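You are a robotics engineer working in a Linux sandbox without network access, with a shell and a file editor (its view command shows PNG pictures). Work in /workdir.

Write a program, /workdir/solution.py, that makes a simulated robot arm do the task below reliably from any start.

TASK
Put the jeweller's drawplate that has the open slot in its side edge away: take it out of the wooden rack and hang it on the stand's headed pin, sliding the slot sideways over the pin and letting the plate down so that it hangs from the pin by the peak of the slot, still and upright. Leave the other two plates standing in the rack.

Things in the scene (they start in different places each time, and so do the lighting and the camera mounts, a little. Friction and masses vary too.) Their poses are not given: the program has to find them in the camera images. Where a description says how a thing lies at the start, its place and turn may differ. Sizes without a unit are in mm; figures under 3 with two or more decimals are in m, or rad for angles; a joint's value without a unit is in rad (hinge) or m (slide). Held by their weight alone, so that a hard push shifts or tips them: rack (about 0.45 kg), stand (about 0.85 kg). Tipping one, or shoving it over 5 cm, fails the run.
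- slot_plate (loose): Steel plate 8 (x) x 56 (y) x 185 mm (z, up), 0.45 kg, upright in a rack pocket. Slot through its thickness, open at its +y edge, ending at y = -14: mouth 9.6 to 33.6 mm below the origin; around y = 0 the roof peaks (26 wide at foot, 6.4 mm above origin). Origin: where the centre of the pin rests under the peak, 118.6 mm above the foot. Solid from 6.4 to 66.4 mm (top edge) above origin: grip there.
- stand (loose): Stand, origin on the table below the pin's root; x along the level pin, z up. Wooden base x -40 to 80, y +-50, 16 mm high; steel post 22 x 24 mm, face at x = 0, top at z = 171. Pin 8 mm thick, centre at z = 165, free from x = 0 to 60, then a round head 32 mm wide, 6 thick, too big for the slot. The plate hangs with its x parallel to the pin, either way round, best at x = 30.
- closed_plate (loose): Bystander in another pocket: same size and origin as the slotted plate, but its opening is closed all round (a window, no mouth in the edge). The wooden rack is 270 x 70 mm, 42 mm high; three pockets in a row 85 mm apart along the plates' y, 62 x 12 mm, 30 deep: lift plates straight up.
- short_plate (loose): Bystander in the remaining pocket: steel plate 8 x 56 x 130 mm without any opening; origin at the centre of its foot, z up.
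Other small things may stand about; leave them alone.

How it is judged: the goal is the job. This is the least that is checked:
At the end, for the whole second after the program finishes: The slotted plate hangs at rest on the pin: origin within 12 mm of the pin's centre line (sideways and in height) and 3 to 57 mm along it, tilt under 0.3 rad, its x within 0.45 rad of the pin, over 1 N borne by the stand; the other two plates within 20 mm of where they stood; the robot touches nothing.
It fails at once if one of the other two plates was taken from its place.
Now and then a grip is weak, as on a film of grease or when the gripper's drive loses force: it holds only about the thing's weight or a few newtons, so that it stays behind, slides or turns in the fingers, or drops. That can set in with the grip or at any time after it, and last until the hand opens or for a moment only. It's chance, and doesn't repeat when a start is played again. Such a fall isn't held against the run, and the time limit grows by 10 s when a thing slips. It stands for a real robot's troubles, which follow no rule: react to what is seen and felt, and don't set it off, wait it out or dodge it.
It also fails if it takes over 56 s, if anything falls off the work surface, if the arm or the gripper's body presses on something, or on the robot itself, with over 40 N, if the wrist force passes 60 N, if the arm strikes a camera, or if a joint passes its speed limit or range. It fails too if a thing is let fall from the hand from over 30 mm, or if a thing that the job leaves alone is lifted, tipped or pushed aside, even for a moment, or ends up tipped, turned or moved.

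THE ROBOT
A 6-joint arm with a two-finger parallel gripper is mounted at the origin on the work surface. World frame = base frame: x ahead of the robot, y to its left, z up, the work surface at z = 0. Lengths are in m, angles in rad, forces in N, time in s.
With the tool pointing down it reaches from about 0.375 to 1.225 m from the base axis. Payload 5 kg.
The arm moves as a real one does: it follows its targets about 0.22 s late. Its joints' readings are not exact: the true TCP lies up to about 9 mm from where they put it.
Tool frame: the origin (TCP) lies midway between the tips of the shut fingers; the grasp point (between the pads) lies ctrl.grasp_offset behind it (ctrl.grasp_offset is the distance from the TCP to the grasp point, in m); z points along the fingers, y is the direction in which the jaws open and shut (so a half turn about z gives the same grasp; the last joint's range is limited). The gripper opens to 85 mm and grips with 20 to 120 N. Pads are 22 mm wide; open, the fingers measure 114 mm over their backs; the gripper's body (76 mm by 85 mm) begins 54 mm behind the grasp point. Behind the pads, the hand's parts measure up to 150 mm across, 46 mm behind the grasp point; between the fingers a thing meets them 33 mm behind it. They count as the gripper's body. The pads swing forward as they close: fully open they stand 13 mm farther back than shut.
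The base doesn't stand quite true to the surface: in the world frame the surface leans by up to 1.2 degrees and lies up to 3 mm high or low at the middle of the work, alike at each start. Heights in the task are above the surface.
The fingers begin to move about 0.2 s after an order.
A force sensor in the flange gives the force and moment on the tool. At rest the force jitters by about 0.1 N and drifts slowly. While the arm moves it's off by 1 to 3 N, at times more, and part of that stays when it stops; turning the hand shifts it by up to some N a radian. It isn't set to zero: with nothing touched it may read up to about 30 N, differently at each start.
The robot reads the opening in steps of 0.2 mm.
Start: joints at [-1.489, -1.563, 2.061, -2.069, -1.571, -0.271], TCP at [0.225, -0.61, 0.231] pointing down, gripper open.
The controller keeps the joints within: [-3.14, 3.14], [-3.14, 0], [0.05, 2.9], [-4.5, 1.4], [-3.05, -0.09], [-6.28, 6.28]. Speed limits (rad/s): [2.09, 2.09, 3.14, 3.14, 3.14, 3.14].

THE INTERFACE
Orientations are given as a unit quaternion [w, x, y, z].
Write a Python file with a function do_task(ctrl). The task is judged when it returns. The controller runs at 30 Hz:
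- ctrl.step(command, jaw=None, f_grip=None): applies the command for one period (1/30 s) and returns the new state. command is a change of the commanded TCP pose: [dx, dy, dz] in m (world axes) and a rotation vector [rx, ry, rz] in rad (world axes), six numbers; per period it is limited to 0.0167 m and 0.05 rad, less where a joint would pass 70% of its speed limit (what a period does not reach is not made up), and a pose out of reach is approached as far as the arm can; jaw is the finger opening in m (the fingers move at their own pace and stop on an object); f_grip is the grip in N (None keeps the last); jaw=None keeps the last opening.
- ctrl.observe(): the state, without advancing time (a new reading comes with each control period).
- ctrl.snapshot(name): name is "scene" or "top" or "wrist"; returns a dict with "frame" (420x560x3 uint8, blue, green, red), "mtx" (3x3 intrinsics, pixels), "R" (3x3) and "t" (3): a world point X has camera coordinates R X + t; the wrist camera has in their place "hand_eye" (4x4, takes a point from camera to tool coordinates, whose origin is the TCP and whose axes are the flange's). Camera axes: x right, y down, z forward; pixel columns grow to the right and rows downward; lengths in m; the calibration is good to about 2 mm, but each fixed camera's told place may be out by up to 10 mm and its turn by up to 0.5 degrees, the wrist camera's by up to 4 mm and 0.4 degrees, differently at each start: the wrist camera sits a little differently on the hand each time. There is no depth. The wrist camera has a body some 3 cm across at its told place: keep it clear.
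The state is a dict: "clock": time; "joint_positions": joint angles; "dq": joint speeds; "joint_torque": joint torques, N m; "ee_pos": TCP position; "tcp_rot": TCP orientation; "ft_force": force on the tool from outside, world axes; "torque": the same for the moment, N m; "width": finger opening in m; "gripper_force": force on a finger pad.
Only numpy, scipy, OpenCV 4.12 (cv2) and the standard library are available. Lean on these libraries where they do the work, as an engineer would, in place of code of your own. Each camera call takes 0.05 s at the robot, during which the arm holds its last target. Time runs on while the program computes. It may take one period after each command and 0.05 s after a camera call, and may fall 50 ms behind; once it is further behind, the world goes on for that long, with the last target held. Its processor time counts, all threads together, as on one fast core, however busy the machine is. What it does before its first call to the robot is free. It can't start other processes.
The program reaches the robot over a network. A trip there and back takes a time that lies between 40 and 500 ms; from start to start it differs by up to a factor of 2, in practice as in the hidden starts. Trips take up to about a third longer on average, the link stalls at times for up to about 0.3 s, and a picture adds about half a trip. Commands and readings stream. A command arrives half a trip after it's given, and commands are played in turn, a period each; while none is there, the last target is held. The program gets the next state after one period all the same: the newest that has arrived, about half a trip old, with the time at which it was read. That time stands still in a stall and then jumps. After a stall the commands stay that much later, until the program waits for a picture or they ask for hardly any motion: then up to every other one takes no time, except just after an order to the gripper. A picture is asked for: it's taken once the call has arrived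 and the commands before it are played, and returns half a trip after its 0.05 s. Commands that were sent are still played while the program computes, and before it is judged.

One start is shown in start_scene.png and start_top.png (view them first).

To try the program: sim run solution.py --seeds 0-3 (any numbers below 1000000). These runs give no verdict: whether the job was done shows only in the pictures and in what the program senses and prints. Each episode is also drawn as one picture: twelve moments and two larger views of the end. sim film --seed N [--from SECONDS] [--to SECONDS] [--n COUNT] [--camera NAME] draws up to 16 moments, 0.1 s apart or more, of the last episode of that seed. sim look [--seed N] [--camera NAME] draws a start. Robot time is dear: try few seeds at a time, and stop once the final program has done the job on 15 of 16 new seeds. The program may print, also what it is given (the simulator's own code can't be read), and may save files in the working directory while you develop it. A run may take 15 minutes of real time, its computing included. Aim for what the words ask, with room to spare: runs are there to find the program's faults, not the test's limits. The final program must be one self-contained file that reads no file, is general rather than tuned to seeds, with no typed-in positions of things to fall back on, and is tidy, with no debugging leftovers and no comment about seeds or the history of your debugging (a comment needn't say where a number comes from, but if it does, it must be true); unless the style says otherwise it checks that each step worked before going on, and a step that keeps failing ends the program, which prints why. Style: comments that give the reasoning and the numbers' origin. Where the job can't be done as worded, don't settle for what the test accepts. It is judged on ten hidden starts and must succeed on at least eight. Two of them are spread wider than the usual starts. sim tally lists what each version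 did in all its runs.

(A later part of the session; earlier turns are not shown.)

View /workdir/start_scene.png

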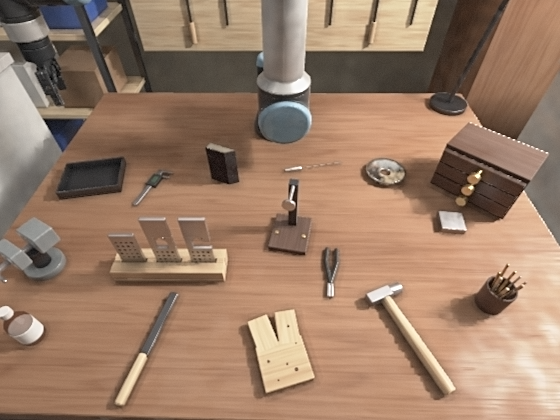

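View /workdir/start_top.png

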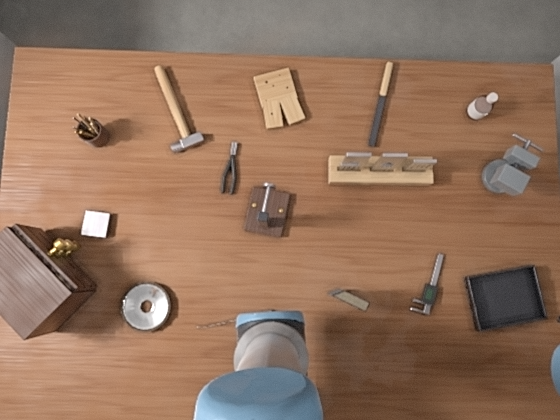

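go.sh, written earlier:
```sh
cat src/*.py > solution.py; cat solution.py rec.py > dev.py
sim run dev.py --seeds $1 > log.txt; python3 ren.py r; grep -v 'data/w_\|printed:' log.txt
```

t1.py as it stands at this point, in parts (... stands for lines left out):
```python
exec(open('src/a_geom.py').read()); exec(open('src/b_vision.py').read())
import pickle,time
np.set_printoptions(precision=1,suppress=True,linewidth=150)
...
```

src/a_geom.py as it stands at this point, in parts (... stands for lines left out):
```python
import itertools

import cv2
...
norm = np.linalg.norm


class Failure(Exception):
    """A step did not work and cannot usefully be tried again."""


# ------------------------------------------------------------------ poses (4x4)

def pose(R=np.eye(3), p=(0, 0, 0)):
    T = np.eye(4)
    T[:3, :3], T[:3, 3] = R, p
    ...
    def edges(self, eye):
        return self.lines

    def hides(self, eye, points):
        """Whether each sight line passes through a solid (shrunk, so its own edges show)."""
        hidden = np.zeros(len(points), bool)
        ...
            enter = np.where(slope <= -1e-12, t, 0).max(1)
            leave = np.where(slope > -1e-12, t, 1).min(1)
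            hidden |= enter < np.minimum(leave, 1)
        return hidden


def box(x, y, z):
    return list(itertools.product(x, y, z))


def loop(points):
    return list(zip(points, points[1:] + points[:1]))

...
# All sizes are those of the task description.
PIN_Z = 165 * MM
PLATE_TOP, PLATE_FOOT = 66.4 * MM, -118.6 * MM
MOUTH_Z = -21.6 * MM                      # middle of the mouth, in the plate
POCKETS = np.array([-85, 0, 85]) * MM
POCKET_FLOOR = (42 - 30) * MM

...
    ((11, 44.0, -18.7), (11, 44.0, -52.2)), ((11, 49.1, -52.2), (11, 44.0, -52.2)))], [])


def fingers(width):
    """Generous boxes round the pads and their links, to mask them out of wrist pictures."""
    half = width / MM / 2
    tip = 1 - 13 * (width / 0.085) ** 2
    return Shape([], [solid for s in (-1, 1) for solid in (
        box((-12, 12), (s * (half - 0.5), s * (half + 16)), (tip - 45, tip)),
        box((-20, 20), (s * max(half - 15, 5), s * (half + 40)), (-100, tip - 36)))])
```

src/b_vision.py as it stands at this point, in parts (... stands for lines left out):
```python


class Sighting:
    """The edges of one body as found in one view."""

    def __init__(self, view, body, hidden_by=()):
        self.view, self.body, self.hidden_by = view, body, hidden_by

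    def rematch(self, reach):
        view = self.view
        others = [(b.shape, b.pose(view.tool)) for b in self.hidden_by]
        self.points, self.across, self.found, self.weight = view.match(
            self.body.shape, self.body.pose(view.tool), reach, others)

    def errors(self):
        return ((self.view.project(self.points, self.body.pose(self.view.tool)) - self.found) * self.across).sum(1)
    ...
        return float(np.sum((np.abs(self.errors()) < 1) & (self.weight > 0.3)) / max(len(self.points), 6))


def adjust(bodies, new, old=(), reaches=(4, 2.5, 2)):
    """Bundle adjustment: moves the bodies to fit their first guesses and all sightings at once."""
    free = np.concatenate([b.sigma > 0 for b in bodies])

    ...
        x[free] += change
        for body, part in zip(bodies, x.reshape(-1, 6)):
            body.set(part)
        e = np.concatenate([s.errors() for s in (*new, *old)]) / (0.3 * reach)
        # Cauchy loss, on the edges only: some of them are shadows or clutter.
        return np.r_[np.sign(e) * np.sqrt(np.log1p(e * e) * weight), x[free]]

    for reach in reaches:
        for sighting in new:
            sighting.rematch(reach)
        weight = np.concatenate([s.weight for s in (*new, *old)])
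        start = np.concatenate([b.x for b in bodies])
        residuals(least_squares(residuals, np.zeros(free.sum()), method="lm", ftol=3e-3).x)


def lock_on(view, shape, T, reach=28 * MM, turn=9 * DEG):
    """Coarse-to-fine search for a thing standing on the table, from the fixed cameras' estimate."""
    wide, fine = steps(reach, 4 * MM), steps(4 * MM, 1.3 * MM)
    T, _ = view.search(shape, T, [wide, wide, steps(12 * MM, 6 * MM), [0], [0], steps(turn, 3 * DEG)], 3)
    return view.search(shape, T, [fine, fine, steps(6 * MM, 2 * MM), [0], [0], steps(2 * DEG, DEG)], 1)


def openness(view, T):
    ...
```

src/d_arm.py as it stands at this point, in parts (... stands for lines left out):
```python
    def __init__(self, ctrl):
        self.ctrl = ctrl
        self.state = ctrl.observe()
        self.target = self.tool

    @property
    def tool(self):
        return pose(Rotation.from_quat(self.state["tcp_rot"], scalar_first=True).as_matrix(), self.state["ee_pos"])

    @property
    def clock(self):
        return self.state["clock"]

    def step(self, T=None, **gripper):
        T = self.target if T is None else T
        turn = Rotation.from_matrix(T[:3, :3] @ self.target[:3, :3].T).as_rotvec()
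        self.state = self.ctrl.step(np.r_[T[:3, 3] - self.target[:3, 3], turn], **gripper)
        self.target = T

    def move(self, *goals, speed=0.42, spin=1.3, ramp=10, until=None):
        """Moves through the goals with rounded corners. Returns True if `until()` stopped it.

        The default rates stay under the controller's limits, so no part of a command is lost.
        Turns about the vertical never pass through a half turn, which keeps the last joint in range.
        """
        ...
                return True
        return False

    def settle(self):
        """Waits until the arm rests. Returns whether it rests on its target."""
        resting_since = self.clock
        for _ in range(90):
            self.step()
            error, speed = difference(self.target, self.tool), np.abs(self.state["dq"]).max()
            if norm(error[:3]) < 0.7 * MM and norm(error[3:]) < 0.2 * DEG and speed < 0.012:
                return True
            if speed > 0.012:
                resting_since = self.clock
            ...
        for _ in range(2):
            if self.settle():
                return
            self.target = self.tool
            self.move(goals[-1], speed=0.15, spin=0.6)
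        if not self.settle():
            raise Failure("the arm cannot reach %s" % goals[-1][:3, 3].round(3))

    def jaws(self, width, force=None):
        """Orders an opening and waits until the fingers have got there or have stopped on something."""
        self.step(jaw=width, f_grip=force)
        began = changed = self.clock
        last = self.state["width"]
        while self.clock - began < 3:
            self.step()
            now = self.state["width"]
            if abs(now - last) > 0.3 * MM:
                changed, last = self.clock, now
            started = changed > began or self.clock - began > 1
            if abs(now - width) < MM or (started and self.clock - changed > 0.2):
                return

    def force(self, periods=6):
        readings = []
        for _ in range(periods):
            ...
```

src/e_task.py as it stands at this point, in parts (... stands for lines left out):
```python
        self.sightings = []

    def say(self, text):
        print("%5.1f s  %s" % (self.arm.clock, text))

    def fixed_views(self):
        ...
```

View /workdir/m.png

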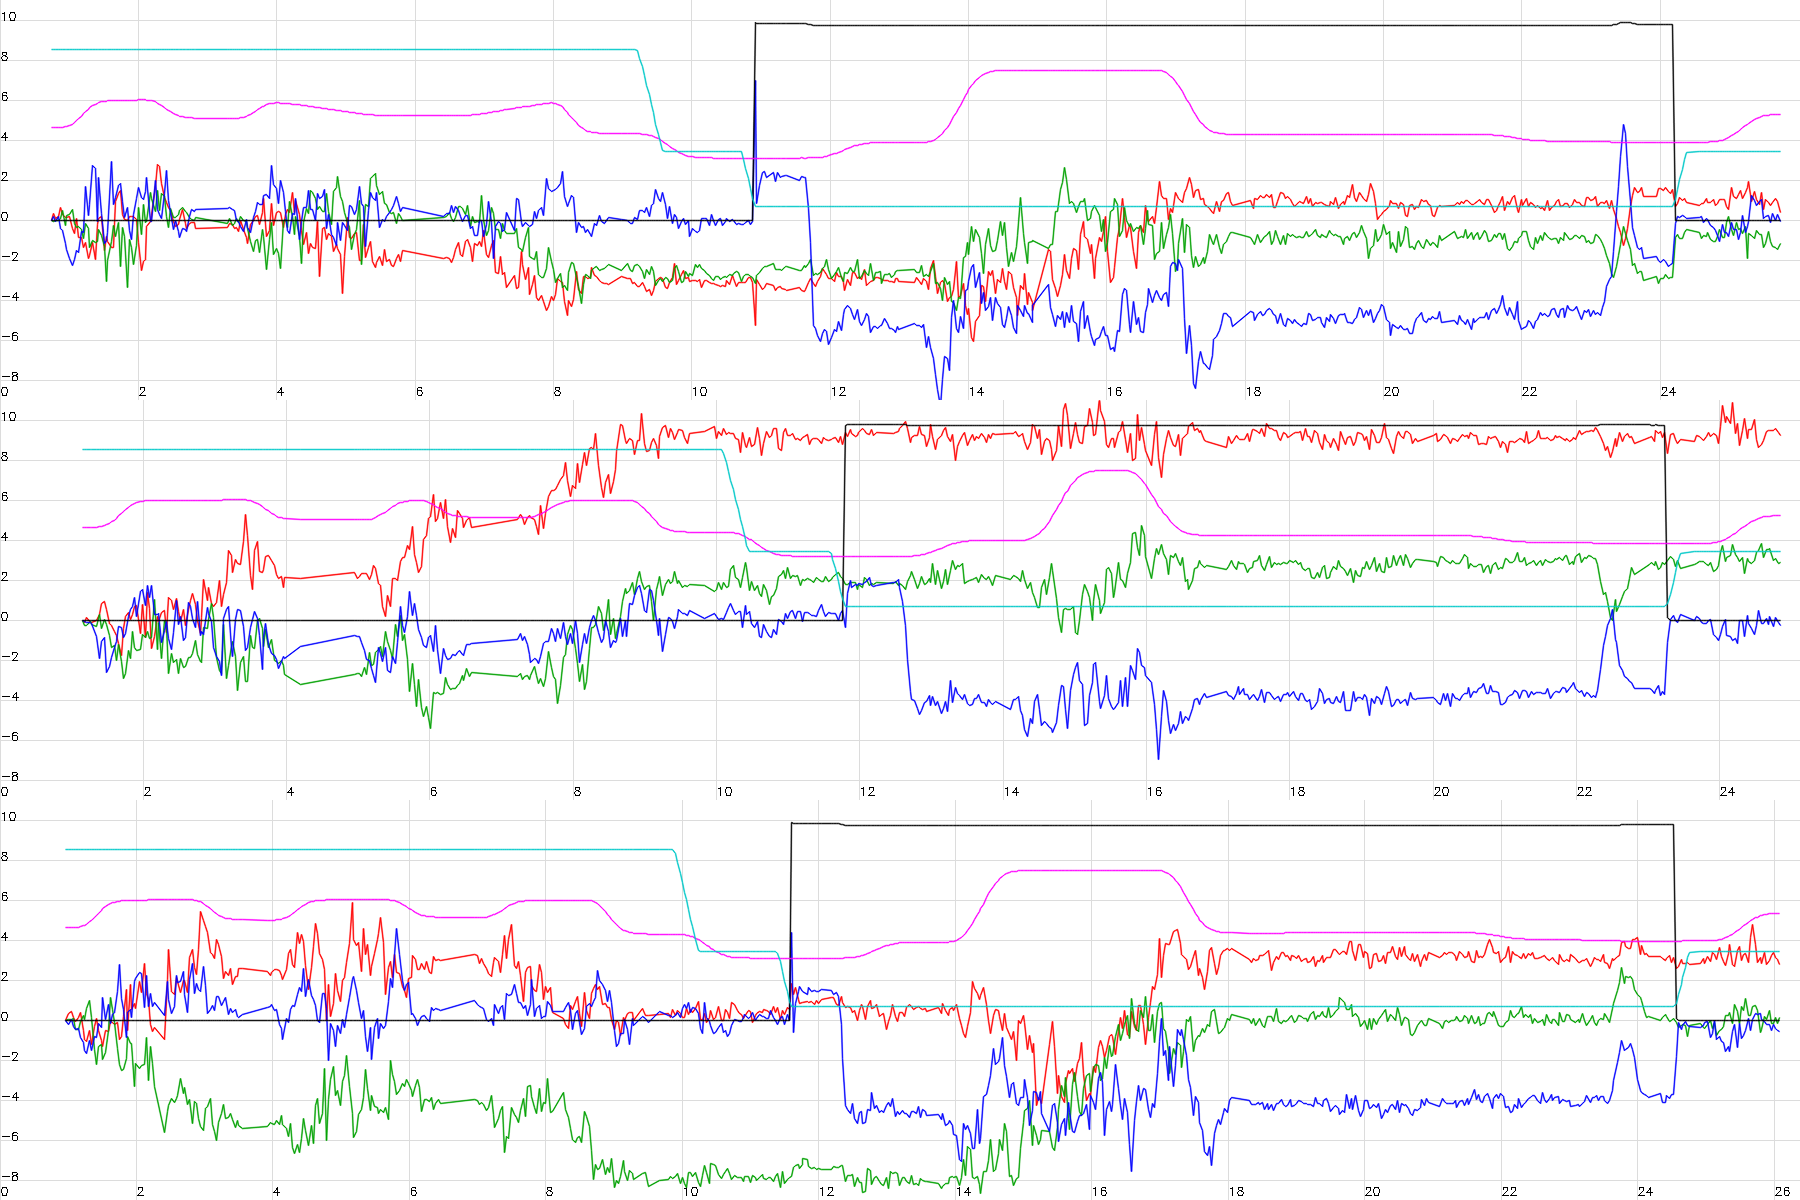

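```bash
cd /workdir; python3 - <<'E'
s=open('src/a_geom.py').read()
s=s.replace('''        return hidden

''','''        return hidden

    def gap(self, T, points):
        """A lower bound on the distance from the shape at T to the nearest point; negative inside."""
        local = apply(inv(T), points)
        return min((local @ planes[:, :3].T + planes[:, 3]).max(1).min() for planes in self.solids)

''',1)
s=s.replace('''class Failure(Exception):
    """A step did not work and cannot usefully be tried again."""
''','''class Failure(Exception):
    """A step did not work and cannot usefully be tried again."""


class Slip(Exception):
    """The plate is not held, or not hung, as it should be: it has to be found and picked anew."""
''')
s=s.replace('''MOUTH_Z = -21.6 * MM                      # middle of the mouth, in the plate
''','''PLATE_MIDDLE = (PLATE_TOP + PLATE_FOOT) / 2
MOUTH_Z = -(9.6 + 33.6) / 2 * MM
''')
s=s.replace('''def fingers(width):
    """Generous boxes round the pads and their links, to mask them out of wrist pictures."""
    half = width / MM / 2
    tip = 1 - 13 * (width / 0.085) ** 2
''','''def setback(width):
    """How far the fingertips stand behind the TCP: an arc, 13 mm at full opening, taken as a parabola."""
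    return 13 * MM * (width / 0.085) ** 2


def fingers(width):
    """Generous boxes round the pads and their links, to mask them out of wrist pictures."""
    half, tip = width / MM / 2, 1 - setback(width) / MM
''')
s+='''

def cloud(*boxes):
    """Points at most 12 mm apart that fill the boxes."""
    return np.concatenate([box(*(np.linspace(a, b, int(np.ceil((b - a) / 12)) + 1) for a, b in sides))
                           for sides in boxes]) * MM


# For clearance checks. The hand: fingers (open round the plate's width), links, body, camera.
HAND_POINTS = cloud(((-11, 11), (34, 50), (-45, -6)), ((-11, 11), (-50, -34), (-45, -6)),
                    ((-20, 20), (-72, 72), (-95, -50)), ((-38, 38), (-43, 43), (-190, -73)),
                    ((65, 101), (0, 36), (-160, -125)))
PLATE_POINTS = cloud(((-4, 4), (-28, 28), (-118.6, 66.4)))
'''
open('src/a_geom.py','w').write(s)

s=open('src/b_vision.py').read()
s=s.replace('''def adjust(bodies, new, old=(), reaches=(4, 2.5, 2)):
    """Bundle adjustment: moves the bodies to fit their first guesses and all sightings at once."""''','''def adjust(bodies, sightings, reaches=(4, 2.5, 2), rematch=True):
    """Bundle adjustment: moves the bodies to fit their first guesses and all sightings at once."""''')
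s=s.replace('(*new, *old)','sightings').replace('for sighting in new:','for sighting in sightings if rematch else ():')
s=s.replace('''def lock_on(''','''def sight(view, body, found, hidden_by=()):
    """Matches a body's edges in one view on its own, starting from the pose a search has found."""
    free = Body(body.shape, found, spread(4, 1))
    sighting = Sighting(view, free, hidden_by)
    adjust([free], [sighting], (3, 2))
    sighting.seen, sighting.quality, sighting.body = free.pose(), sighting.agreement(), body
    return sighting


def lock_on(''')
s=s.replace('''def lock_on(view, shape, T, reach=28 * MM, turn=9 * DEG):
    """Coarse-to-fine search for a thing standing on the table, from the fixed cameras' estimate."""
    wide, fine = steps(reach, 4 * MM), steps(4 * MM, 1.3 * MM)
    T, _ = view.search(shape, T, [wide, wide, steps(12 * MM, 6 * MM), [0], [0], steps(turn, 3 * DEG)], 3)
    return view.search(shape, T, [fine, fine, steps(6 * MM, 2 * MM), [0], [0], steps(2 * DEG, DEG)], 1)
''','''def lock_on(view, shape, T, reach=0.0, others=()):
    """Searches for a thing standing on the table: first within `reach` of pose T, then finely."""
    if reach:
        wide = steps(reach, 4 * MM)
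        T, _ = view.search(shape, T, [wide, wide, steps(12 * MM, 6 * MM), [0], [0], steps(12 * DEG, 3 * DEG)],
                           3, others)
    fine = steps(6 * MM, MM)
    return view.search(shape, T, [fine, fine, steps(8 * MM, 2 * MM), [0], [0], steps(2 * DEG, DEG)], 1, others)
''')
s=s.replace('''        view = self.view
        others = [(b.shape, b.pose(view.tool)) for b in self.hidden_by]
        self.points, self.across, self.found, self.weight = view.match(
            self.body.shape, self.body.pose(view.tool), reach, others)
''','''        self.points, self.across, self.found, self.weight = self.view.match(
            self.body.shape, self.body.pose(self.view.tool), reach, self.hidden_by)
''').replace('"""The edges of one body as found in one view."""','"""The edges of one body as found in one view, past the (shape, pose) pairs that hide parts of it."""')
open('src/b_vision.py','w').write(s)

s=open('src/d_arm.py').read()
s=s.replace('''        self.target = self.tool

    @property
    def tool''','''        self.target = self.tool
        self.forces = collections.deque([self.state["ft_force"]], maxlen=4)
        self.watch = None                 # called after every period; may raise

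    @property
    def force(self):
        """The force on the tool over the last four periods."""
        return np.mean(self.forces, axis=0)

    @property
    def tool''')
s=s.replace('''        self.target = T

''','''        self.target = T
        self.forces.append(self.state["ft_force"])
        if self.watch:
            self.watch()

''',1)
s=s[:s.index('    def force(self, periods')]+'''    def rest_force(self):
        """A reading at rest, to compare later ones with: the sensor has no fixed zero."""
        readings = []
        for _ in range(7):
            self.step()
            readings.append(self.state["ft_force"])
        return np.mean(readings, axis=0)

    def feel(self, goal, speed, limit):
        """A slow move that stops where the force changes by `limit`. Returns that change, or None."""
        zero, touch = self.rest_force(), []

        def touched():
            if norm(self.force - zero) > limit:
                touch.append(self.force - zero)
            return bool(touch)

        self.move(goal, speed=speed, spin=0.3, ramp=6, until=touched) or self.settle(touched)
        if touch:
            # The target has run ahead of the arm: take it back to where the arm is.
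            self.move(self.tool, speed=0.2, ramp=2)
            return touch[0]
        return None
'''
s=s.replace('''    def settle(self):''','''    def settle(self, until=None):''').replace('''            self.step()
            error, speed''','''            self.step()
            if until and until():
                break
            error, speed''')
open('src/d_arm.py','w').write(s)
s=open('src/a_geom.py').read().replace('import itertools','import collections\nimport itertools',1)
open('src/a_geom.py','w').write(s)
E
cat > src/e_task.py <<'E'


# ------------------------------------------------------------------ the job

OPEN, AJAR, ASTRIDE = 0.085, 0.034, 0.074   # openings: full, round the thickness, round the width
GRIP = 100                                # N; steel takes no harm, and 4.4 N of weight needs far less
WEIGHT = 0.45 * 9.81
OVER_THINGS = 0.27                        # TCP height; the plates in the rack reach 197 mm
CARRY_Z = 0.225                           # height of the carried plate's foot
HALF_TURN = pose(rot(0, 0, np.pi))
NO_SPREAD = np.zeros(6)
GOOD_FIT = 0.5                            # share of edges; true fits give 0.6 to 1

# Seen edge-on from the hand, a slide shows mostly in the plate's short cross edges: count them more.
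HELD_PLATE = copy.copy(SLOT_PLATE)
HELD_PLATE.lines = np.concatenate([SLOT_PLATE.lines] + [SLOT_PLATE.lines[-10:]] * 2)


def lifted(T, height):
    return shift(0, 0, height) @ T


class Job:
    def __init__(self, ctrl):
        self.ctrl, self.arm = ctrl, Arm(ctrl)
        self.sightings = []
        # The surface: up to 1.2 degrees and 3 mm off, and the arm's own error of up to 9 mm.
        self.table = Body(None, shift(*WORK_MIDDLE, 0), spread((0, 0, 6), (0.7, 0.7, 0)))
        self.mount = self.stand = self.rack = self.plate = self.held = None
        self.bystanders = []

    def say(self, text):
        print("%5.1f s  %s" % (self.arm.clock, text))

    def run(self):
        fixed = [View(s, Body(None, inv(pose(s["R"], s["t"])), NO_SPREAD))
                 for s in map(self.ctrl.snapshot, ("top", "scene"))]
        self.calibrate()
        self.find_stand(stand_candidates(fixed))
        self.find_rack(rack_candidates(fixed))
        pick = self.pick_from_rack
        for _ in range(4):
            try:
                pick()
                self.hang()
                return
            except Slip as slip:
                self.say(str(slip))
            pick = self.find_again()
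            if pick is None:
                return
        raise Failure("the plate was not hung in four tries")

    # -------------------------------------------------------------- looking

    def look(self):
        shot = self.ctrl.snapshot("wrist")
        self.arm.state = self.ctrl.observe()
        return View(shot, self.mount, self.arm.tool, self.arm.state["width"])

    def travel(self, goal):
        """To a pose near the things, by a way that stays above them."""
        ends = [lifted(T, OVER_THINGS - T[2, 3]) for T in (self.arm.target, goal) if T[2, 3] < OVER_THINGS - 0.02]
        self.arm.go(*ends, goal)

    def look_at(self, target, azimuth, elevation, distance):
        """A picture with the target 6 degrees above its middle, away from the fingers."""
        back = rot(0, 0, azimuth) @ rot(0, -elevation, 0) @ [1, 0, 0]
        right = rot(0, 0, azimuth) @ [0, -1, 0]
        R = np.column_stack([right, np.cross(-back, right), -back]) @ rot(-6 * DEG, 0, 0)
        self.travel(pose(R, target + back * distance) @ inv(self.mount.local))
        return self.look()

    def things(self, *bodies):
        """(shape, pose) of the given bodies, or of everything known that is not the slotted plate."""
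        return [(b.shape, b.pose()) for b in bodies or (self.stand, self.rack, *self.bystanders) if b]

    def clearance(self, points):
        return min(shape.gap(T, points) for shape, T in self.things())

    def learn(self, *new):
        """Adds sightings and adjusts everything seen so far, the camera's mounting included."""
        self.sightings += new
        bodies = [b for b in (self.mount, self.table, self.stand, self.rack, self.plate, *self.bystanders) if b]
        adjust(bodies, self.sightings, (8, 2.5), rematch=False)

    def forget(self, body):
        """The body has moved, or may have: its old sightings no longer count."""
        self.sightings = [s for s in self.sightings if s.body is not body]

    def on_table(self, shape, T):
        guess = inv(self.table.guess) @ pose(rot(0, 0, heading(T)), T[:3, 3] * [1, 1, 0])
        body = Body(shape, guess, spread((20, 20, 2), (0.2, 0.2, 5)), self.table)
        body.put(T)
        return body

    def calibrate(self):
        """Finds how the camera sits on the hand (told to 4 mm, 0.4 degrees) from the pads it sees."""
        for _ in range(3):
            shot = self.ctrl.snapshot("wrist")
            self.mount = Body(None, np.asarray(shot["hand_eye"], float), spread(2.3, 0.25), carried=True)
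            view, grid = View(shot, self.mount, self.arm.tool), steps(7 * MM, 0.75 * MM)
            seen, _ = view.search(PADS, view.tool, [grid, grid, steps(6 * MM, 1.5 * MM), [0], [0], [0]], 1)
            self.mount.put(view.tool @ inv(seen) @ view.camera, view.tool)
            pads = Sighting(view, Body(PADS, np.eye(4), NO_SPREAD, carried=True))
            adjust([self.mount], [pads])
            if pads.agreement() > 0.7:
                self.sightings.append(pads)
                return
            self.arm.go(lifted(self.arm.target, 0.04))
        raise Failure("the finger pads cannot be made out in the wrist picture")

    def find_stand(self, candidates):
        """Two slanted views from either side of the pin: their crossing gives its height."""
        for T in candidates:
            middle = apply(T, [0.02, 0, 0.10])
            # From the far side, as the wrist has no room near the robot's base.
            outward = np.arctan2(middle[1], middle[0]) / 2
            view = self.look_at(middle, outward - 0.7, 0.75, 0.32)
            # From far off the stand looks nearly the same turned end for end.
            T, _ = max((lock_on(view, STAND, G, 28 * MM) for G in (T, T @ shift(0.04, 0, 0) @ HALF_TURN)),
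                       key=lambda found: found[1])
            stand = self.on_table(STAND, T)
            first = sight(view, stand, T)
            if first.quality < GOOD_FIT:
                continue
            view = self.look_at(middle, outward + 0.7, 0.75, 0.32)
            second = sight(view, stand, lock_on(view, STAND, first.seen)[0])
            if second.quality > GOOD_FIT:
                self.stand = stand
                self.learn(first, second)
                self.say("stand found, edges agree %.2f and %.2f" % (first.agreement(), second.agreement()))
                return
        raise Failure("the stand was not found")

    def find_rack(self, candidates):
        """A slanted view of the plates' faces; other slants if the slot is not plain to see."""
        for T in candidates:
            for swing in (0, 0.35, -0.35):
                view = self.look_at(apply(T, [0, 0, 0.10]), heading(T) + swing, 0.75, 0.34)
                found, score = lock_on(view, RACK, T, 28 * MM)
                if self.read_rack(view, found):
                    return
                if score < 0.25:
                    break
        raise Failure("no rack with one slotted plate was found")

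    def read_rack(self, view, T):
        """Tells the three plates apart, and finds which way the mouth faces."""
        rack, plates, near = self.on_table(RACK, T), [], steps(6 * MM, MM)
        homes = [shift(0, y, POCKET_FLOOR - PLATE_FOOT) for y in POCKETS]
        fits = [{shape: view.search(shape, T @ home, [near, near, [0], [0], [0], [0]], 1, [(RACK, T)])
                 for shape in (TALL_PLATE, SHORT_PLATE)} for home in homes]
        short = np.argmax([f[SHORT_PLATE][1] - f[TALL_PLATE][1] for f in fits])
        for i, home in enumerate(homes):
            shape = SHORT_PLATE if i == short else TALL_PLATE
            # The pockets leave 2 mm of play across and 3 mm along.
            plates.append(Body(shape, home, spread((1.5, 2, 0.2), (0.4, 0.7, 1.5)), rack))
            plates[i].put(fits[i][shape][0])
        bodies = [rack, *plates]
        new = [Sighting(view, b, self.things(*(o for o in bodies if o is not b))) for b in bodies]
        adjust(bodies, new, (3, 2))
        best, second = sorted(((openness(view, p.pose() @ turn), p, turn) for p in plates if p.shape is TALL_PLATE
                               for turn in (np.eye(4), HALF_TURN)), key=lambda mouth: -mouth[0])[:2]
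        agreement = min(s.agreement() for s in new)
        self.say("rack: edges agree %.2f, mouth contrast %.0f against %.0f" % (agreement, best[0], second[0]))
        if agreement < GOOD_FIT or best[0] < max(2 * second[0], second[0] + 8):
            return False
        _, self.plate, turn = best
        seen = self.plate.pose() @ turn
        self.plate.shape, self.plate.guess = SLOT_PLATE, self.plate.guess @ turn
        self.plate.put(seen)
        new[bodies.index(self.plate)].rematch(2)
        self.rack, self.bystanders = rack, [p for p in plates if p is not self.plate]
        self.pocket = self.plate.guess
        self.learn(*new)
        return True

    # -------------------------------------------------------------- holding

    def grip(self, thickness):
        """Closes on the plate, and from then on watches that it stays between the fingers."""
        arm = self.arm
        plate = self.plate.pose()
        self.forget(self.plate)
        self.plate = None
        arm.jaws(0, GRIP)
        if abs(arm.state["width"] - thickness) > 3.5 * MM:
            raise Slip("the fingers closed to %.1f mm, not on the plate" % (arm.state["width"] / MM))
        if arm.state["gripper_force"] < GRIP / 2:
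            raise Slip("the grip is weak: %.0f N" % arm.state["gripper_force"])
        # The pads centre the plate between them and square it to their faces.
        held = inv(arm.tool) @ plate
        axis = held[:3, np.argmax(np.abs(held[1, :3]))]
        square = Rotation.align_vectors([[0, np.sign(axis[1]), 0]], [axis])[0].as_matrix()
        self.held = pose(square) @ held
        self.held[1, 3] = 0

        def watch():
            if arm.state["width"] < thickness - 4.5 * MM:
                arm.watch = self.held = None
                raise Slip("the plate has dropped out of the hand")

        arm.watch = watch

    def let_go(self):
        self.arm.watch = self.held = None
        self.arm.jaws(min(self.arm.state["width"] + 0.026, OPEN))

    def check_hold(self, view):
        """Measures the plate in the hand. Returns how far its slot or its top edge has moved.

        Between the pads it can slide along the tool's x and z and turn about the tool's y.
        """
        pivot = shift(0, 0, -self.ctrl.grasp_offset)
        plate = copy.copy(HELD_PLATE)
        plate.transform(inv(pivot) @ self.held)
        start = view.tool @ pivot
        small = steps(1.5 * MM, 0.5 * MM)
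        T, score = view.search(plate, start, [small, [0], small, [0], [0], [0]], 1)
        far, _ = view.search(plate, start, [steps(10 * MM, 2 * MM), [0], np.arange(-12, 45, 1.5) * MM,
                                            [0], steps(24 * DEG, 2 * DEG), [0]], 2)
        far, far_score = view.search(plate, far, [steps(2 * MM, 0.5 * MM), [0], steps(3 * MM, 0.5 * MM),
                                                  [0], steps(1.5 * DEG, 0.5 * DEG), [0]], 1)
        self.say("hold %.2f %.2f %s" % (score, far_score, (difference(start, far) / spread(1, 1)).round(1)))
        if far_score < 1.15 * score:
            far = start
        body = Body(plate, far, spread((1, 0.3, 1.5), (0.1, 0.7, 0.1)))
        sighting = Sighting(view, body)
        adjust([body], [sighting], (3, 2))
        self.say("fit %.2f %s" % (sighting.agreement(), (difference(start, body.pose()) / spread(1, 1)).round(1)))
        if sighting.agreement() < 0.4:
            raise Slip("the plate cannot be made out in the hand")
        before, self.held = self.held, inv(view.tool) @ body.pose() @ inv(pivot) @ self.held
        marks = [(0, 0, MOUTH_Z), (0, 0, PLATE_TOP)]
        return norm(apply(self.held, marks) - apply(before, marks), axis=1).max()

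    # -------------------------------------------------------------- picking

    def pick_from_rack(self):
        """From above, pads on the faces, camera on the mouth's side so that it will see the pin."""
        arm = self.arm
        # 24 mm of plate behind the grasp point, of the 33 mm there is room for.
        grasp = pose([[0, 1, 0], [1, 0, 0], [0, 0, -1]], (0, 0, PLATE_TOP - 24 * MM - self.ctrl.grasp_offset))
        for rise in (0.06, 0.075, 0.05):
            self.travel(self.plate.pose() @ shift(0, 0, rise) @ grasp)
            view = self.look()
            rack = sight(view, self.rack, lock_on(view, RACK, self.rack.pose())[0],
                         self.things(self.plate, *self.bystanders))
            T, _ = self.search_pocket(view, rack.seen @ self.plate.local)
            plate = sight(view, self.plate, T, self.things())
            self.say("above %.2f %.2f" % (rack.quality, plate.quality))
            if min(rack.quality, plate.quality) > GOOD_FIT:
                break
        else:
            raise Failure("the slotted plate cannot be made out from above")
        arm.step(jaw=AJAR)
        self.learn(rack, plate)
        plate = self.plate.pose()
        arm.move(plate @ shift(0, 0, 0.045) @ grasp, speed=0.1, ramp=4)
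        if arm.feel(plate @ grasp, 0.08, 8) is not None:
            raise Slip("the fingers struck something on the way down")
        empty, bottom = arm.rest_force(), arm.target
        self.grip(8 * MM)
        # Halfway out of the pocket, a plate that slips only sinks back into it.
        out = pose(p=self.rack.pose()[:3, 2] * 15 * MM)
        arm.go(out @ bottom, speed=0.08)
        load = (empty - arm.rest_force())[2]
        moved = self.check_hold(self.look())
        if load < WEIGHT / 2 or moved > 4 * MM or arm.state["gripper_force"] < GRIP / 2:
            arm.feel(bottom, 0.02, 6)
            raise Slip("the grip does not hold: it bears %.1f N, the plate slid %.0f mm" % (load, moved / MM))
        arm.move(out @ out @ arm.target, speed=0.1, ramp=6)
        self.say("plate lifted, %.1f N" % load)

    def search_pocket(self, view, T):
        """The play in the pocket lets the plate lean about its foot by up to 7 degrees."""
        foot = shift(0, 0, PLATE_FOOT)
        plate = copy.copy(HELD_PLATE)
        plate.transform(inv(foot))
        near = steps(3 * MM, 0.75 * MM)
        T, score = view.search(plate, T @ foot, [near, near, [0], [0], steps(7 * DEG, 0.5 * DEG), [0]], 1, self.things())
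        return T @ inv(foot), score

    def pick_from_table(self):
        """Across the width of the plate's top end, the hand slanting so that it can hang the plate."""
        arm = self.arm
        grasp = self.plan_grasp()
        back = shift(0, 0, -0.05)
        arm.step(jaw=ASTRIDE)
        self.travel(self.plate.pose() @ grasp @ back)
        view = self.look()
        near = steps(6 * MM, MM)
        T, _ = view.search(SLOT_PLATE, self.plate.pose(), [near, near, near, [0], [0], [0]], 1, self.things())
        seen = sight(view, self.plate, T, self.things())
        if seen.quality > GOOD_FIT:
            self.learn(seen)
        self.say("lying %.2f %s" % (seen.quality, fmt(self.plate.pose())))
        # The pads' front corners go down to what the plate lies on. As they close from here they
        # swing forward, so the hand then draws back by that much and a millimetre more.
        goal = self.plate.pose() @ grasp @ shift(0, 0, setback(ASTRIDE))
        arm.go(lifted(goal, 0.03), lifted(goal, 0.014), speed=0.12)
        arm.feel(lifted(goal, -0.002), 0.012, 3)
        if (arm.target - goal)[2, 3] > 6 * MM:
            raise Slip("the fingers struck something on the way down")
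        arm.go(lifted(arm.target, MM) @ shift(0, 0, setback(0.056) - setback(ASTRIDE)), speed=0.05, ramp=3)
        self.grip(56 * MM)
        arm.go(lifted(arm.target, 0.02), speed=0.06)
        if self.check_hold(self.look()) > 15 * MM or arm.state["gripper_force"] < GRIP / 2:
            arm.feel(lifted(arm.target, -0.02), 0.02, 6)
            raise Slip("the grip does not hold")
        # Up on the side that is clearest of the pin and the rack.
        carried = np.concatenate([HAND_POINTS, apply(self.held, PLATE_POINTS)])
        ways = [[shift(x, y, 0.03) @ arm.target, shift(x, y, 0.22) @ arm.target]
                for x, y in [(0, 0), *(0.06 * rot(0, 0, a)[:2, 0] for a in np.arange(8) * np.pi / 4)]]
        arm.move(*max(ways, key=lambda way: min(15 * MM, *(
            self.clearance(apply(lifted(way[0], h), carried)) for h in np.arange(0, 0.2, 0.03)))), speed=0.25)
        self.say("plate picked up from the table")

    def plan_grasp(self):
        """The tool's pose in the frame of the lying plate: slanted if there is room and reach for it."""
        plate = self.plate.pose()
        face = np.sign(plate[2, 0])
        options = []
        for slant, z in itertools.product((40, 30, 20), (42, 52, 32)):
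            along = np.array([-face * np.cos(slant * DEG), 0, -np.sin(slant * DEG)])
            across = np.array([0, -face, 0])
            R = np.column_stack([np.cross(across, along), across, along])
            corner = 11 * MM * np.sin(slant * DEG)
            grasp = pose(R, (face * (corner - 4 * MM), 0, z * MM))
            tool = plate @ grasp
            room = min(self.clearance(apply(T, HAND_POINTS))
                       for T in (tool, lifted(tool, 0.03), tool @ shift(0, 0, -0.05)))
            # The wrist, some 0.28 m behind the TCP, has to keep its distance from the robot's base.
            reach = norm(apply(tool, [0, 0, -0.28])[:2]) - 0.36
            options.append((min(room, reach, 10 * MM), grasp))
        room, grasp = max(options, key=lambda option: option[0])
        if room < -2 * MM:
            raise Failure("the fallen plate lies where the hand has no room to grip it")
        return grasp

    # -------------------------------------------------------------- hanging

    def hang(self):
        arm = self.arm
        turn = self.choose_side()

        def at(y, z):
            """The tool's pose that puts the middle of the pin at (y, z) in the plate."""
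            return self.stand.pose() @ shift(0.03, 0, PIN_Z) @ turn @ shift(0, -y, -z) @ inv(self.held)

        def high(T):
            return lifted(T, max(CARRY_Z - apply(T @ self.held, PLATE_POINTS)[:, 2].min(),
                                 CARRY_Z - PLATE_FOOT + 0.02 - T[2, 3], 0))

        # The pin waits 18 mm short of the plate's edge: 28 + 18 + its own 4.
        beside = 0.05
        goal = at(beside, MOUTH_Z)
        arm.go(high(arm.target), high(goal), goal, speed=0.33, spin=1.2, ramp=14)
        for _ in range(3):
            view = self.look()
            self.check_hold(view)
            self.sight_stand(view)
            arm.go(at(beside - 0.008, MOUTH_Z), speed=0.08, spin=0.4)
            # About 2.5 N sideways at the pin tips the stand (8.3 N x 50 mm / 165 mm).
            touch = arm.feel(at(0, MOUTH_Z), 0.035, 1.8)
            if touch is None:
                break
            self.say("the plate touched on the way over the pin: %s N" % touch.round(1))
            if self.check_hold(self.look()) > 3 * MM:
                # It has slid down onto the pin: lift it clear again.
                arm.go(at((inv(arm.target @ self.held) @ at(0, 0) @ self.held)[1, 3], MOUTH_Z), speed=0.04, spin=0.3)
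            arm.go(at(beside, MOUTH_Z), speed=0.06, spin=0.3)
        else:
            raise Failure("the slot does not go over the pin")
        self.check_hold(self.look())
        self.let_down(at)
        self.let_go()
        arm.move(arm.target @ shift(0, 0, -0.07), speed=0.15)
        arm.step(jaw=OPEN)
        arm.settle()
        if not self.hangs(self.look()):
            raise Slip("the plate does not hang on the pin")

    def choose_side(self):
        """Which way round to hang the plate; it comes in from the side its mouth faces away from."""
        stand, turns = self.stand.pose(), (np.eye(4), HALF_TURN)
        slant = (inv(self.held)[:3, 2])[0]
        if abs(slant) > 0.6:
            # A slanting hand stays on the head's side, clear of the post.
            return turns[int(slant > 0)]

        def merit(turn):
            # Clear of the other plates; if both sides are, towards the free middle of the bench.
            plate = stand @ shift(0.03, 0, PIN_Z) @ turn @ shift(0, -0.05, -MOUTH_Z)
            room = min(shape.gap(T, apply(plate, PLATE_POINTS)) for shape, T in self.things(*self.bystanders))
            return min(room, 0.06), -abs(plate[1, 3])

        return max(turns, key=merit)

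    def sight_stand(self, view):
        """Corrects the stand's pose from close by, in the same picture that shows the held plate."""
        held = [(SLOT_PLATE, view.tool @ self.held)]
        seen = sight(view, self.stand, lock_on(view, STAND, self.stand.pose(), others=held)[0], held)
        if seen.quality < GOOD_FIT or norm(difference(self.stand.pose(), seen.seen)[:2]) > 6 * MM:
            moved = sight(view, self.stand, lock_on(view, STAND, self.stand.pose(), 0.04, held)[0], held)
            if moved.quality > max(GOOD_FIT, seen.quality - 0.05):
                self.say("the stand has been moved")
                self.forget(self.stand)
                seen = moved
        if seen.quality < 0.4:
            raise Failure("the stand is not where it was")
        before = self.stand.pose() @ shift(.03, 0, PIN_Z)
        self.learn(seen)
        self.say("stand %.2f %.2f %s %s" % (seen.quality, seen.agreement(), (difference(before, seen.seen @ shift(.03, 0, PIN_Z)) / spread(1, 1)).round(1), (difference(before, self.stand.pose() @ shift(.03, 0, PIN_Z)) / spread(1, 1)).round(1)))

    def let_down(self, at):
        """Lowers the plate until the pin bears it, giving way sideways so the peak centres itself."""
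        arm = self.arm
        if (arm.target - at(0, -0.005))[2, 3] > 0:
            arm.feel(at(0, -0.005), 0.025, 2.5)
        zero, rest = arm.rest_force(), at(0, 0)
        sideways = self.stand.pose()[:3, 1]
        while (arm.force - zero)[2] < 0.7 * WEIGHT and (arm.target - rest)[2, 3] > -8 * MM:
            push = (arm.force - zero) @ sideways
            # 0.5 N is noise. 4 mm/s overshoots by little more than 1 mm in the arm's lag.
            give = np.sign(push) * np.clip(abs(push) - 0.5, 0, 1) * 4 * MM
            arm.step(pose(p=(sideways * give + [0, 0, -4 * MM + 0.6 * abs(give)]) * DT) @ arm.target)
        borne = (arm.force - zero)[2]
        self.say("the pin bears %.1f N, %s mm from where it was expected" % (borne, ((arm.tool - rest)[:3, 3] / MM).round(1)))
        arm.move(lifted(arm.tool, -0.2 * MM), speed=0.1, ramp=2)

    def hangs(self, view):
        """Whether the picture shows the plate upright on the pin, by the peak of its slot."""
        stand = lock_on(view, STAND, self.stand.pose())[0]
        pin, others = stand @ shift(0.03, 0, PIN_Z), [(STAND, stand)]
        near = steps(2 * MM, MM)
        grid = [steps(26 * MM, MM), near, near, steps(4 * DEG, 2 * DEG), [0], steps(12 * DEG, 3 * DEG)]
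        T, _ = max((view.search(HELD_PLATE, pin @ turn, grid, 1, others) for turn in (np.eye(4), HALF_TURN)),
                   key=lambda found: found[1])
        seen = sight(view, Body(HELD_PLATE, T, NO_SPREAD), T, others)
        x, y, z = (inv(stand) @ seen.seen)[:3, 3] - [0, 0, PIN_Z]
        self.say("on the pin: edges agree %.2f, origin at %.0f mm along it, %.1f aside, %.1f above"
                 % (seen.quality, x / MM, y / MM, z / MM))
        return seen.quality > GOOD_FIT and np.hypot(y, z) < 8 * MM

    # -------------------------------------------------------------- after a slip

    def find_again(self):
        """Finds the plate. Returns the way to pick it up, or None if it has ended up hanging."""
        arm = self.arm
        place = arm.tool[:3, 3]
        self.let_go()
        self.forget(self.plate)
        self.plate = None
        # Straight back along the fingers, in case the plate still stands between them.
        arm.go(arm.target @ shift(0, 0, -0.06 if place[2] < OVER_THINGS else 0), speed=0.2)
        arm.jaws(OPEN)
        pocket = self.rack.pose() @ self.pocket
        if norm((place - self.stand.pose()[:3, 3])[:2]) < 0.08 and place[2] < OVER_THINGS and self.hangs(self.look()):
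            return None
        if norm((place - pocket[:3, 3])[:2]) < 0.04 and self.find_in_pocket(pocket):
            return self.pick_from_rack
        for swing in (0, 1.2, -1.2):
            if self.find_fallen(place, swing):
                return self.pick_from_table
        raise Failure("the fallen plate was not found")

    def find_in_pocket(self, pocket):
        view = self.look_at(apply(pocket, [0, 0, -0.02]), heading(self.rack.pose()), 0.75, 0.30)
        rack = sight(view, self.rack, lock_on(view, RACK, self.rack.pose())[0],
                     [(SLOT_PLATE, pocket), *self.things(*self.bystanders)])
        T, _ = self.search_pocket(view, rack.seen @ self.pocket)
        # It may now lean as far as the pocket lets it.
        plate = Body(SLOT_PLATE, self.pocket, spread((4, 2, 0.5), (1, 3, 2)), self.rack)
        seen = sight(view, plate, T, self.things())
        self.say("in its pocket: edges agree %.2f" % seen.quality)
        if min(rack.quality, seen.quality) < GOOD_FIT + 0.1:
            return False
        self.forget(self.rack)
        self.plate = plate
        self.learn(rack, seen)
        return True

    def find_fallen(self, place, swing):
        """Looks down from 0.55 m for a drab rectangle of the plate's size, then checks it from close by."""
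        # No farther out than 0.72 m, which keeps the raised wrist clear of the scene camera.
        outward = np.arctan2(place[1], place[0])
        centre = rot(0, 0, outward)[:, 0] * np.clip(norm(place[:2]), 0.45, 0.72)
        view = self.look_at(centre, outward + swing, 1.3, 0.55)
        level, found = self.table.pose(), []
        for _, middle, yaw in find_rectangles([view], drabness, (0.185, 0.056), level[2, 3] + 0.008, 0.25, 3):
            middle = apply(inv(level), middle) * [1, 1, 0] + [0, 0, 4 * MM]
            found.append(self.search_fallen(view, level @ pose(rot(0, 0, yaw) @ rot(0, np.pi / 2, 0), middle)))
        T, score = max(found, key=lambda f: f[1])
        self.say("fallen %s" % np.round([f[1] for f in found], 2))
        first = view
        view = self.look_at(T[:3, 3], np.arctan2(T[1, 3], T[0, 3]), 1.15, 0.32)
        T, score = self.search_fallen(view, T)
        T = T @ shift(0, 0, -PLATE_MIDDLE)
        plate = Body(SLOT_PLATE, T, spread(10, 5))
        seen = sight(view, plate, T, self.things())
        self.say("fallen plate: edges agree %.2f, mouth contrast %.0f" % (seen.quality, openness(view, seen.seen)))
        if seen.quality < GOOD_FIT:
            return False
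        near = steps(8 * MM, 2 * MM)
        T, _ = first.search(SLOT_PLATE, seen.seen, [near, near, near, [0], [0], [0]], 1, self.things())
        earlier = sight(first, plate, T, self.things())
        self.plate = plate
        self.learn(seen, *[earlier] * (earlier.quality > GOOD_FIT))
        return True

    def search_fallen(self, view, T):
        """The plate with its middle near T: either end for end, either face up, flat or propped."""
        plate = copy.copy(SLOT_PLATE)
        plate.transform(shift(0, 0, -PLATE_MIDDLE))
        others, wide, near = self.things(), steps(15 * MM, 3 * MM), steps(3 * MM, MM)
        ways = [pose(rot(*half)) for half in np.vstack([np.zeros(3), np.pi * np.eye(3)])]
        outline = copy.copy(TALL_PLATE)
        outline.transform(shift(0, 0, -PLATE_MIDDLE))
        T, _ = view.search(outline, T, [steps(24 * MM, 6 * MM), wide, wide, steps(6 * DEG, 3 * DEG),
                                        steps(18 * DEG, 6 * DEG), [0]], 2, others)
        T, _ = view.search(outline, T, [steps(6 * MM, 2 * MM), near, near, steps(1.5 * DEG, 1.5 * DEG),
                                        steps(3 * DEG, 3 * DEG), steps(16 * DEG, 8 * DEG)], 1, others)
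        return max((view.search(plate, T @ way, [near, near, near, [0], [0], [0]], 1, others) for way in ways),
                   key=lambda found: found[1])


def fmt(T):
    return np.r_[T[:3, 3] / MM, T[2, :3] / DEG].round(1).tolist()


def do_task(ctrl):
    job = Job(ctrl)
    try:
        job.run()
        job.say("done: the plate hangs on the pin")
    except Failure as failure:
        job.say("stopped: %s" % failure)
E
python3 - <<'E'
import re
s=open('src/e_task.py').read()
s=re.sub(r'copy\.copy\((\w+)\)\n +\w+\.transform\((.*)\)\n',r'\1.moved(\2)\n',s)
open('src/e_task.py','w').write(s)
s=open('src/a_geom.py').read().replace('import itertools','import copy\nimport itertools',1)
s=s.replace('''    def hides(''','''    def moved(self, T):
        """The same shape, described in a frame in which its own frame has the pose T."""
        other = copy.copy(self)
        other.lines, other.solids = apply(T, self.lines), [planes @ inv(T) for planes in self.solids]
        return other

    def hides(''',1)
open('src/a_geom.py','w').write(s)
E
bash go.sh 6-9
```

```text
seed 6: ran (32.12 s, 3.83 s of it while the program computed)
  peaks (forces smoothed over 0.04 s; joint_speed as a share of its limit): {'wrist_N': 7.09, 'joint_speed': 0.53}
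      6.9 s  stand found, edges agree 0.76 and 0.53
      9.6 s  rack: edges agree 0.82, mouth contrast 33 against 3
     12.6 s  above 0.98 0.90
     17.2 s  hold 0.57 0.62 [ 0. -0. -3.  0. -1. -0.]
     17.2 s  fit 0.87 [-1.  -0.2 -1.2 -0.1 -0.5  0. ]
     18.0 s  plate lifted, 4.3 N
     21.6 s  hold 0.62 0.62 [-0.5 -0.   1.  -0.   0.  -0. ]
     21.6 s  fit 0.91 [-0.1 -0.1  0.2 -0.1  0.1 -0. ]
     21.6 s  stand 0.74 0.72 [ 0.8 -0.9 -0.8  0.1  0.3  0.4] [ 0.5 -0.6 -0.1  0.1  0.1  0.4]
     24.8 s  hold 0.58 0.60 [ 1.   0.  -2.  -0.  -0.5 -0. ]
     24.8 s  fit 0.86 [ 0.1 -0.1 -0.  -0.1  0.1 -0. ]
     27.9 s  the pin bears 3.1 N, [-0.1  0.2  1.4] mm from where it was expected
     29.9 s  on the pin: edges agree 0.78, origin at 29 mm along it, -2.5 aside, 0.5 above
     29.9 s  done: the plate hangs on the pin
seed 7: ran (36.05 s, 3.09 s of it while the program computed)
  peaks (forces smoothed over 0.04 s; joint_speed as a share of its limit): {'wrist_N': 6.02, 'joint_speed': 0.43}
      6.1 s  stand found, edges agree 0.59 and 0.81
      8.6 s  rack: edges agree 0.78, mouth contrast 63 against 7
     11.7 s  above 0.99 0.85
     15.9 s  hold 0.63 0.68 [ 0.5  0.  -3.5 -0.  -0.5  0. ]
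     15.9 s  fit 0.90 [-0.3 -0.3 -0.8 -0.  -0.5  0. ]
     16.6 s  plate lifted, 4.8 N
     20.9 s  hold 0.73 0.73 [ 0.  0. -1.  0.  0. -0.]
     20.9 s  fit 0.85 [-0.1 -0.  -0.9 -0.1  0.2  0. ]
     20.9 s  stand 0.89 0.82 [ 1.5 -0.1  1.4 -0.2  0.6  0.3] [ 0.9  0.2  1.1 -0.1  0.4 -0.2]
     24.4 s  hold 0.55 0.63 [-11.5   0.   -8.    0.  -25.   -0. ]
     24.4 s  fit 0.47 [-11.9  -0.1  -8.   -0.  -25.3  -0. ]
     32.0 s  the pin bears 3.5 N, [-4.1 15.1  1. ] mm from where it was expected
     34.0 s  on the pin: edges agree 0.89, origin at 29 mm along it, -0.1 aside, -4.0 above
     34.0 s  done: the plate hangs on the pin
seed 8: ran (31.17 s, 2.88 s of it while the program computed)
  peaks (forces smoothed over 0.04 s; joint_speed as a share of its limit): {'wrist_N': 6.93, 'joint_speed': 0.51}
      6.9 s  stand found, edges agree 0.66 and 0.59
      9.5 s  rack: edges agree 0.79, mouth contrast 59 against 4
     12.6 s  above 1.00 0.89
     17.0 s  hold 0.63 0.69 [ 0.5 -0.  -3.5  0.  -1.   0. ]
     17.0 s  fit 0.82 [-0.5 -0.2 -1.1 -0.  -0.8  0.1]
     17.6 s  plate lifted, 5.6 N
     21.3 s  hold 0.68 0.68 [ 0.  0. -0.  0.  0.  0.]
     21.3 s  fit 0.96 [-0.2 -0.1  0.4 -0.1  0.2  0. ]
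     21.3 s  stand 0.68 0.65 [ 0.7 -0.6 -0.3  0.2 -0.1 -0.6] [ 0.4 -0.2  0.1  0.1  0.1 -0.1]
     24.5 s  hold 0.64 0.64 [ 0.5  0.  -1.  -0.   0.  -0. ]
     24.5 s  fit 0.85 [ 0.3 -0.1 -0.4 -0.1  0.1 -0. ]
     27.6 s  the pin bears 4.1 N, [-0.3  0.1  0.8] mm from where it was expected
     29.5 s  on the pin: edges agree 0.85, origin at 29 mm along it, 2.2 aside, 3.7 above
     29.5 s  done: the plate hangs on the pin
seed 9: ran (44.3 s, 4.27 s of it while the program computed)
  peaks (forces smoothed over 0.04 s; joint_speed as a share of its limit): {'wrist_N': 7.7, 'joint_speed': 0.46}
      6.6 s  stand found, edges agree 0.57 and 0.81
      8.9 s  rack: edges agree 0.78, mouth contrast 31 against 6
     11.7 s  above 1.00 0.77
     16.0 s  hold 0.26 0.45 [-1.  0. 14. -0. -1. -0.]
     16.0 s  fit 0.66 [-0.9 -0.  13.9 -0.1 -0.6 -0.1]
     16.9 s  the grip does not hold: it bears 2.5 N, the plate slid 14 mm
     21.7 s  in its pocket: edges agree 0.93
     24.4 s  above 1.00 0.73
     28.8 s  hold 0.48 0.52 [-0.5  0.  -0.5  0.  -0.5 -0. ]
     28.8 s  fit 0.77 [-0.5 -0.  -0.4  0.  -0.2 -0.1]
     29.3 s  plate lifted, 5.4 N
     33.5 s  hold 0.64 0.66 [ 0.5  0.  -1.   0.  -0.5  0. ]
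     33.5 s  fit 0.77 [ 0.1 -0.1 -0.4 -0.  -0.2  0. ]
     33.5 s  stand 0.69 0.61 [ 1.4 -0.3  1.2  0.1  0.7  0.8] [ 0.7  0.   0.7  0.1  0.4 -0.1]
     36.9 s  hold 0.46 0.44 [-12.1   0.   -8.2  -0.  -25.   -0. ]
     36.9 s  fit 0.77 [-0.3  0.1  0.5  0.1 -0.   0.1]
     40.2 s  the pin bears 3.9 N, [-0.3  0.2 -0.1] mm from where it was expected
     42.3 s  on the pin: edges agree 0.94, origin at 30 mm along it, 0.0 aside, 0.9 above
     42.3 s  done: the plate hangs on the pin
seed 6 drawn, picture: /workdir/pics/film_34_6.png
seed 7 drawn, picture: /workdir/pics/film_34_7.png
seed 8 drawn, picture: /workdir/pics/film_34_8.png
seed 9 drawn, picture: /workdir/pics/film_34_9.png
4 run
```

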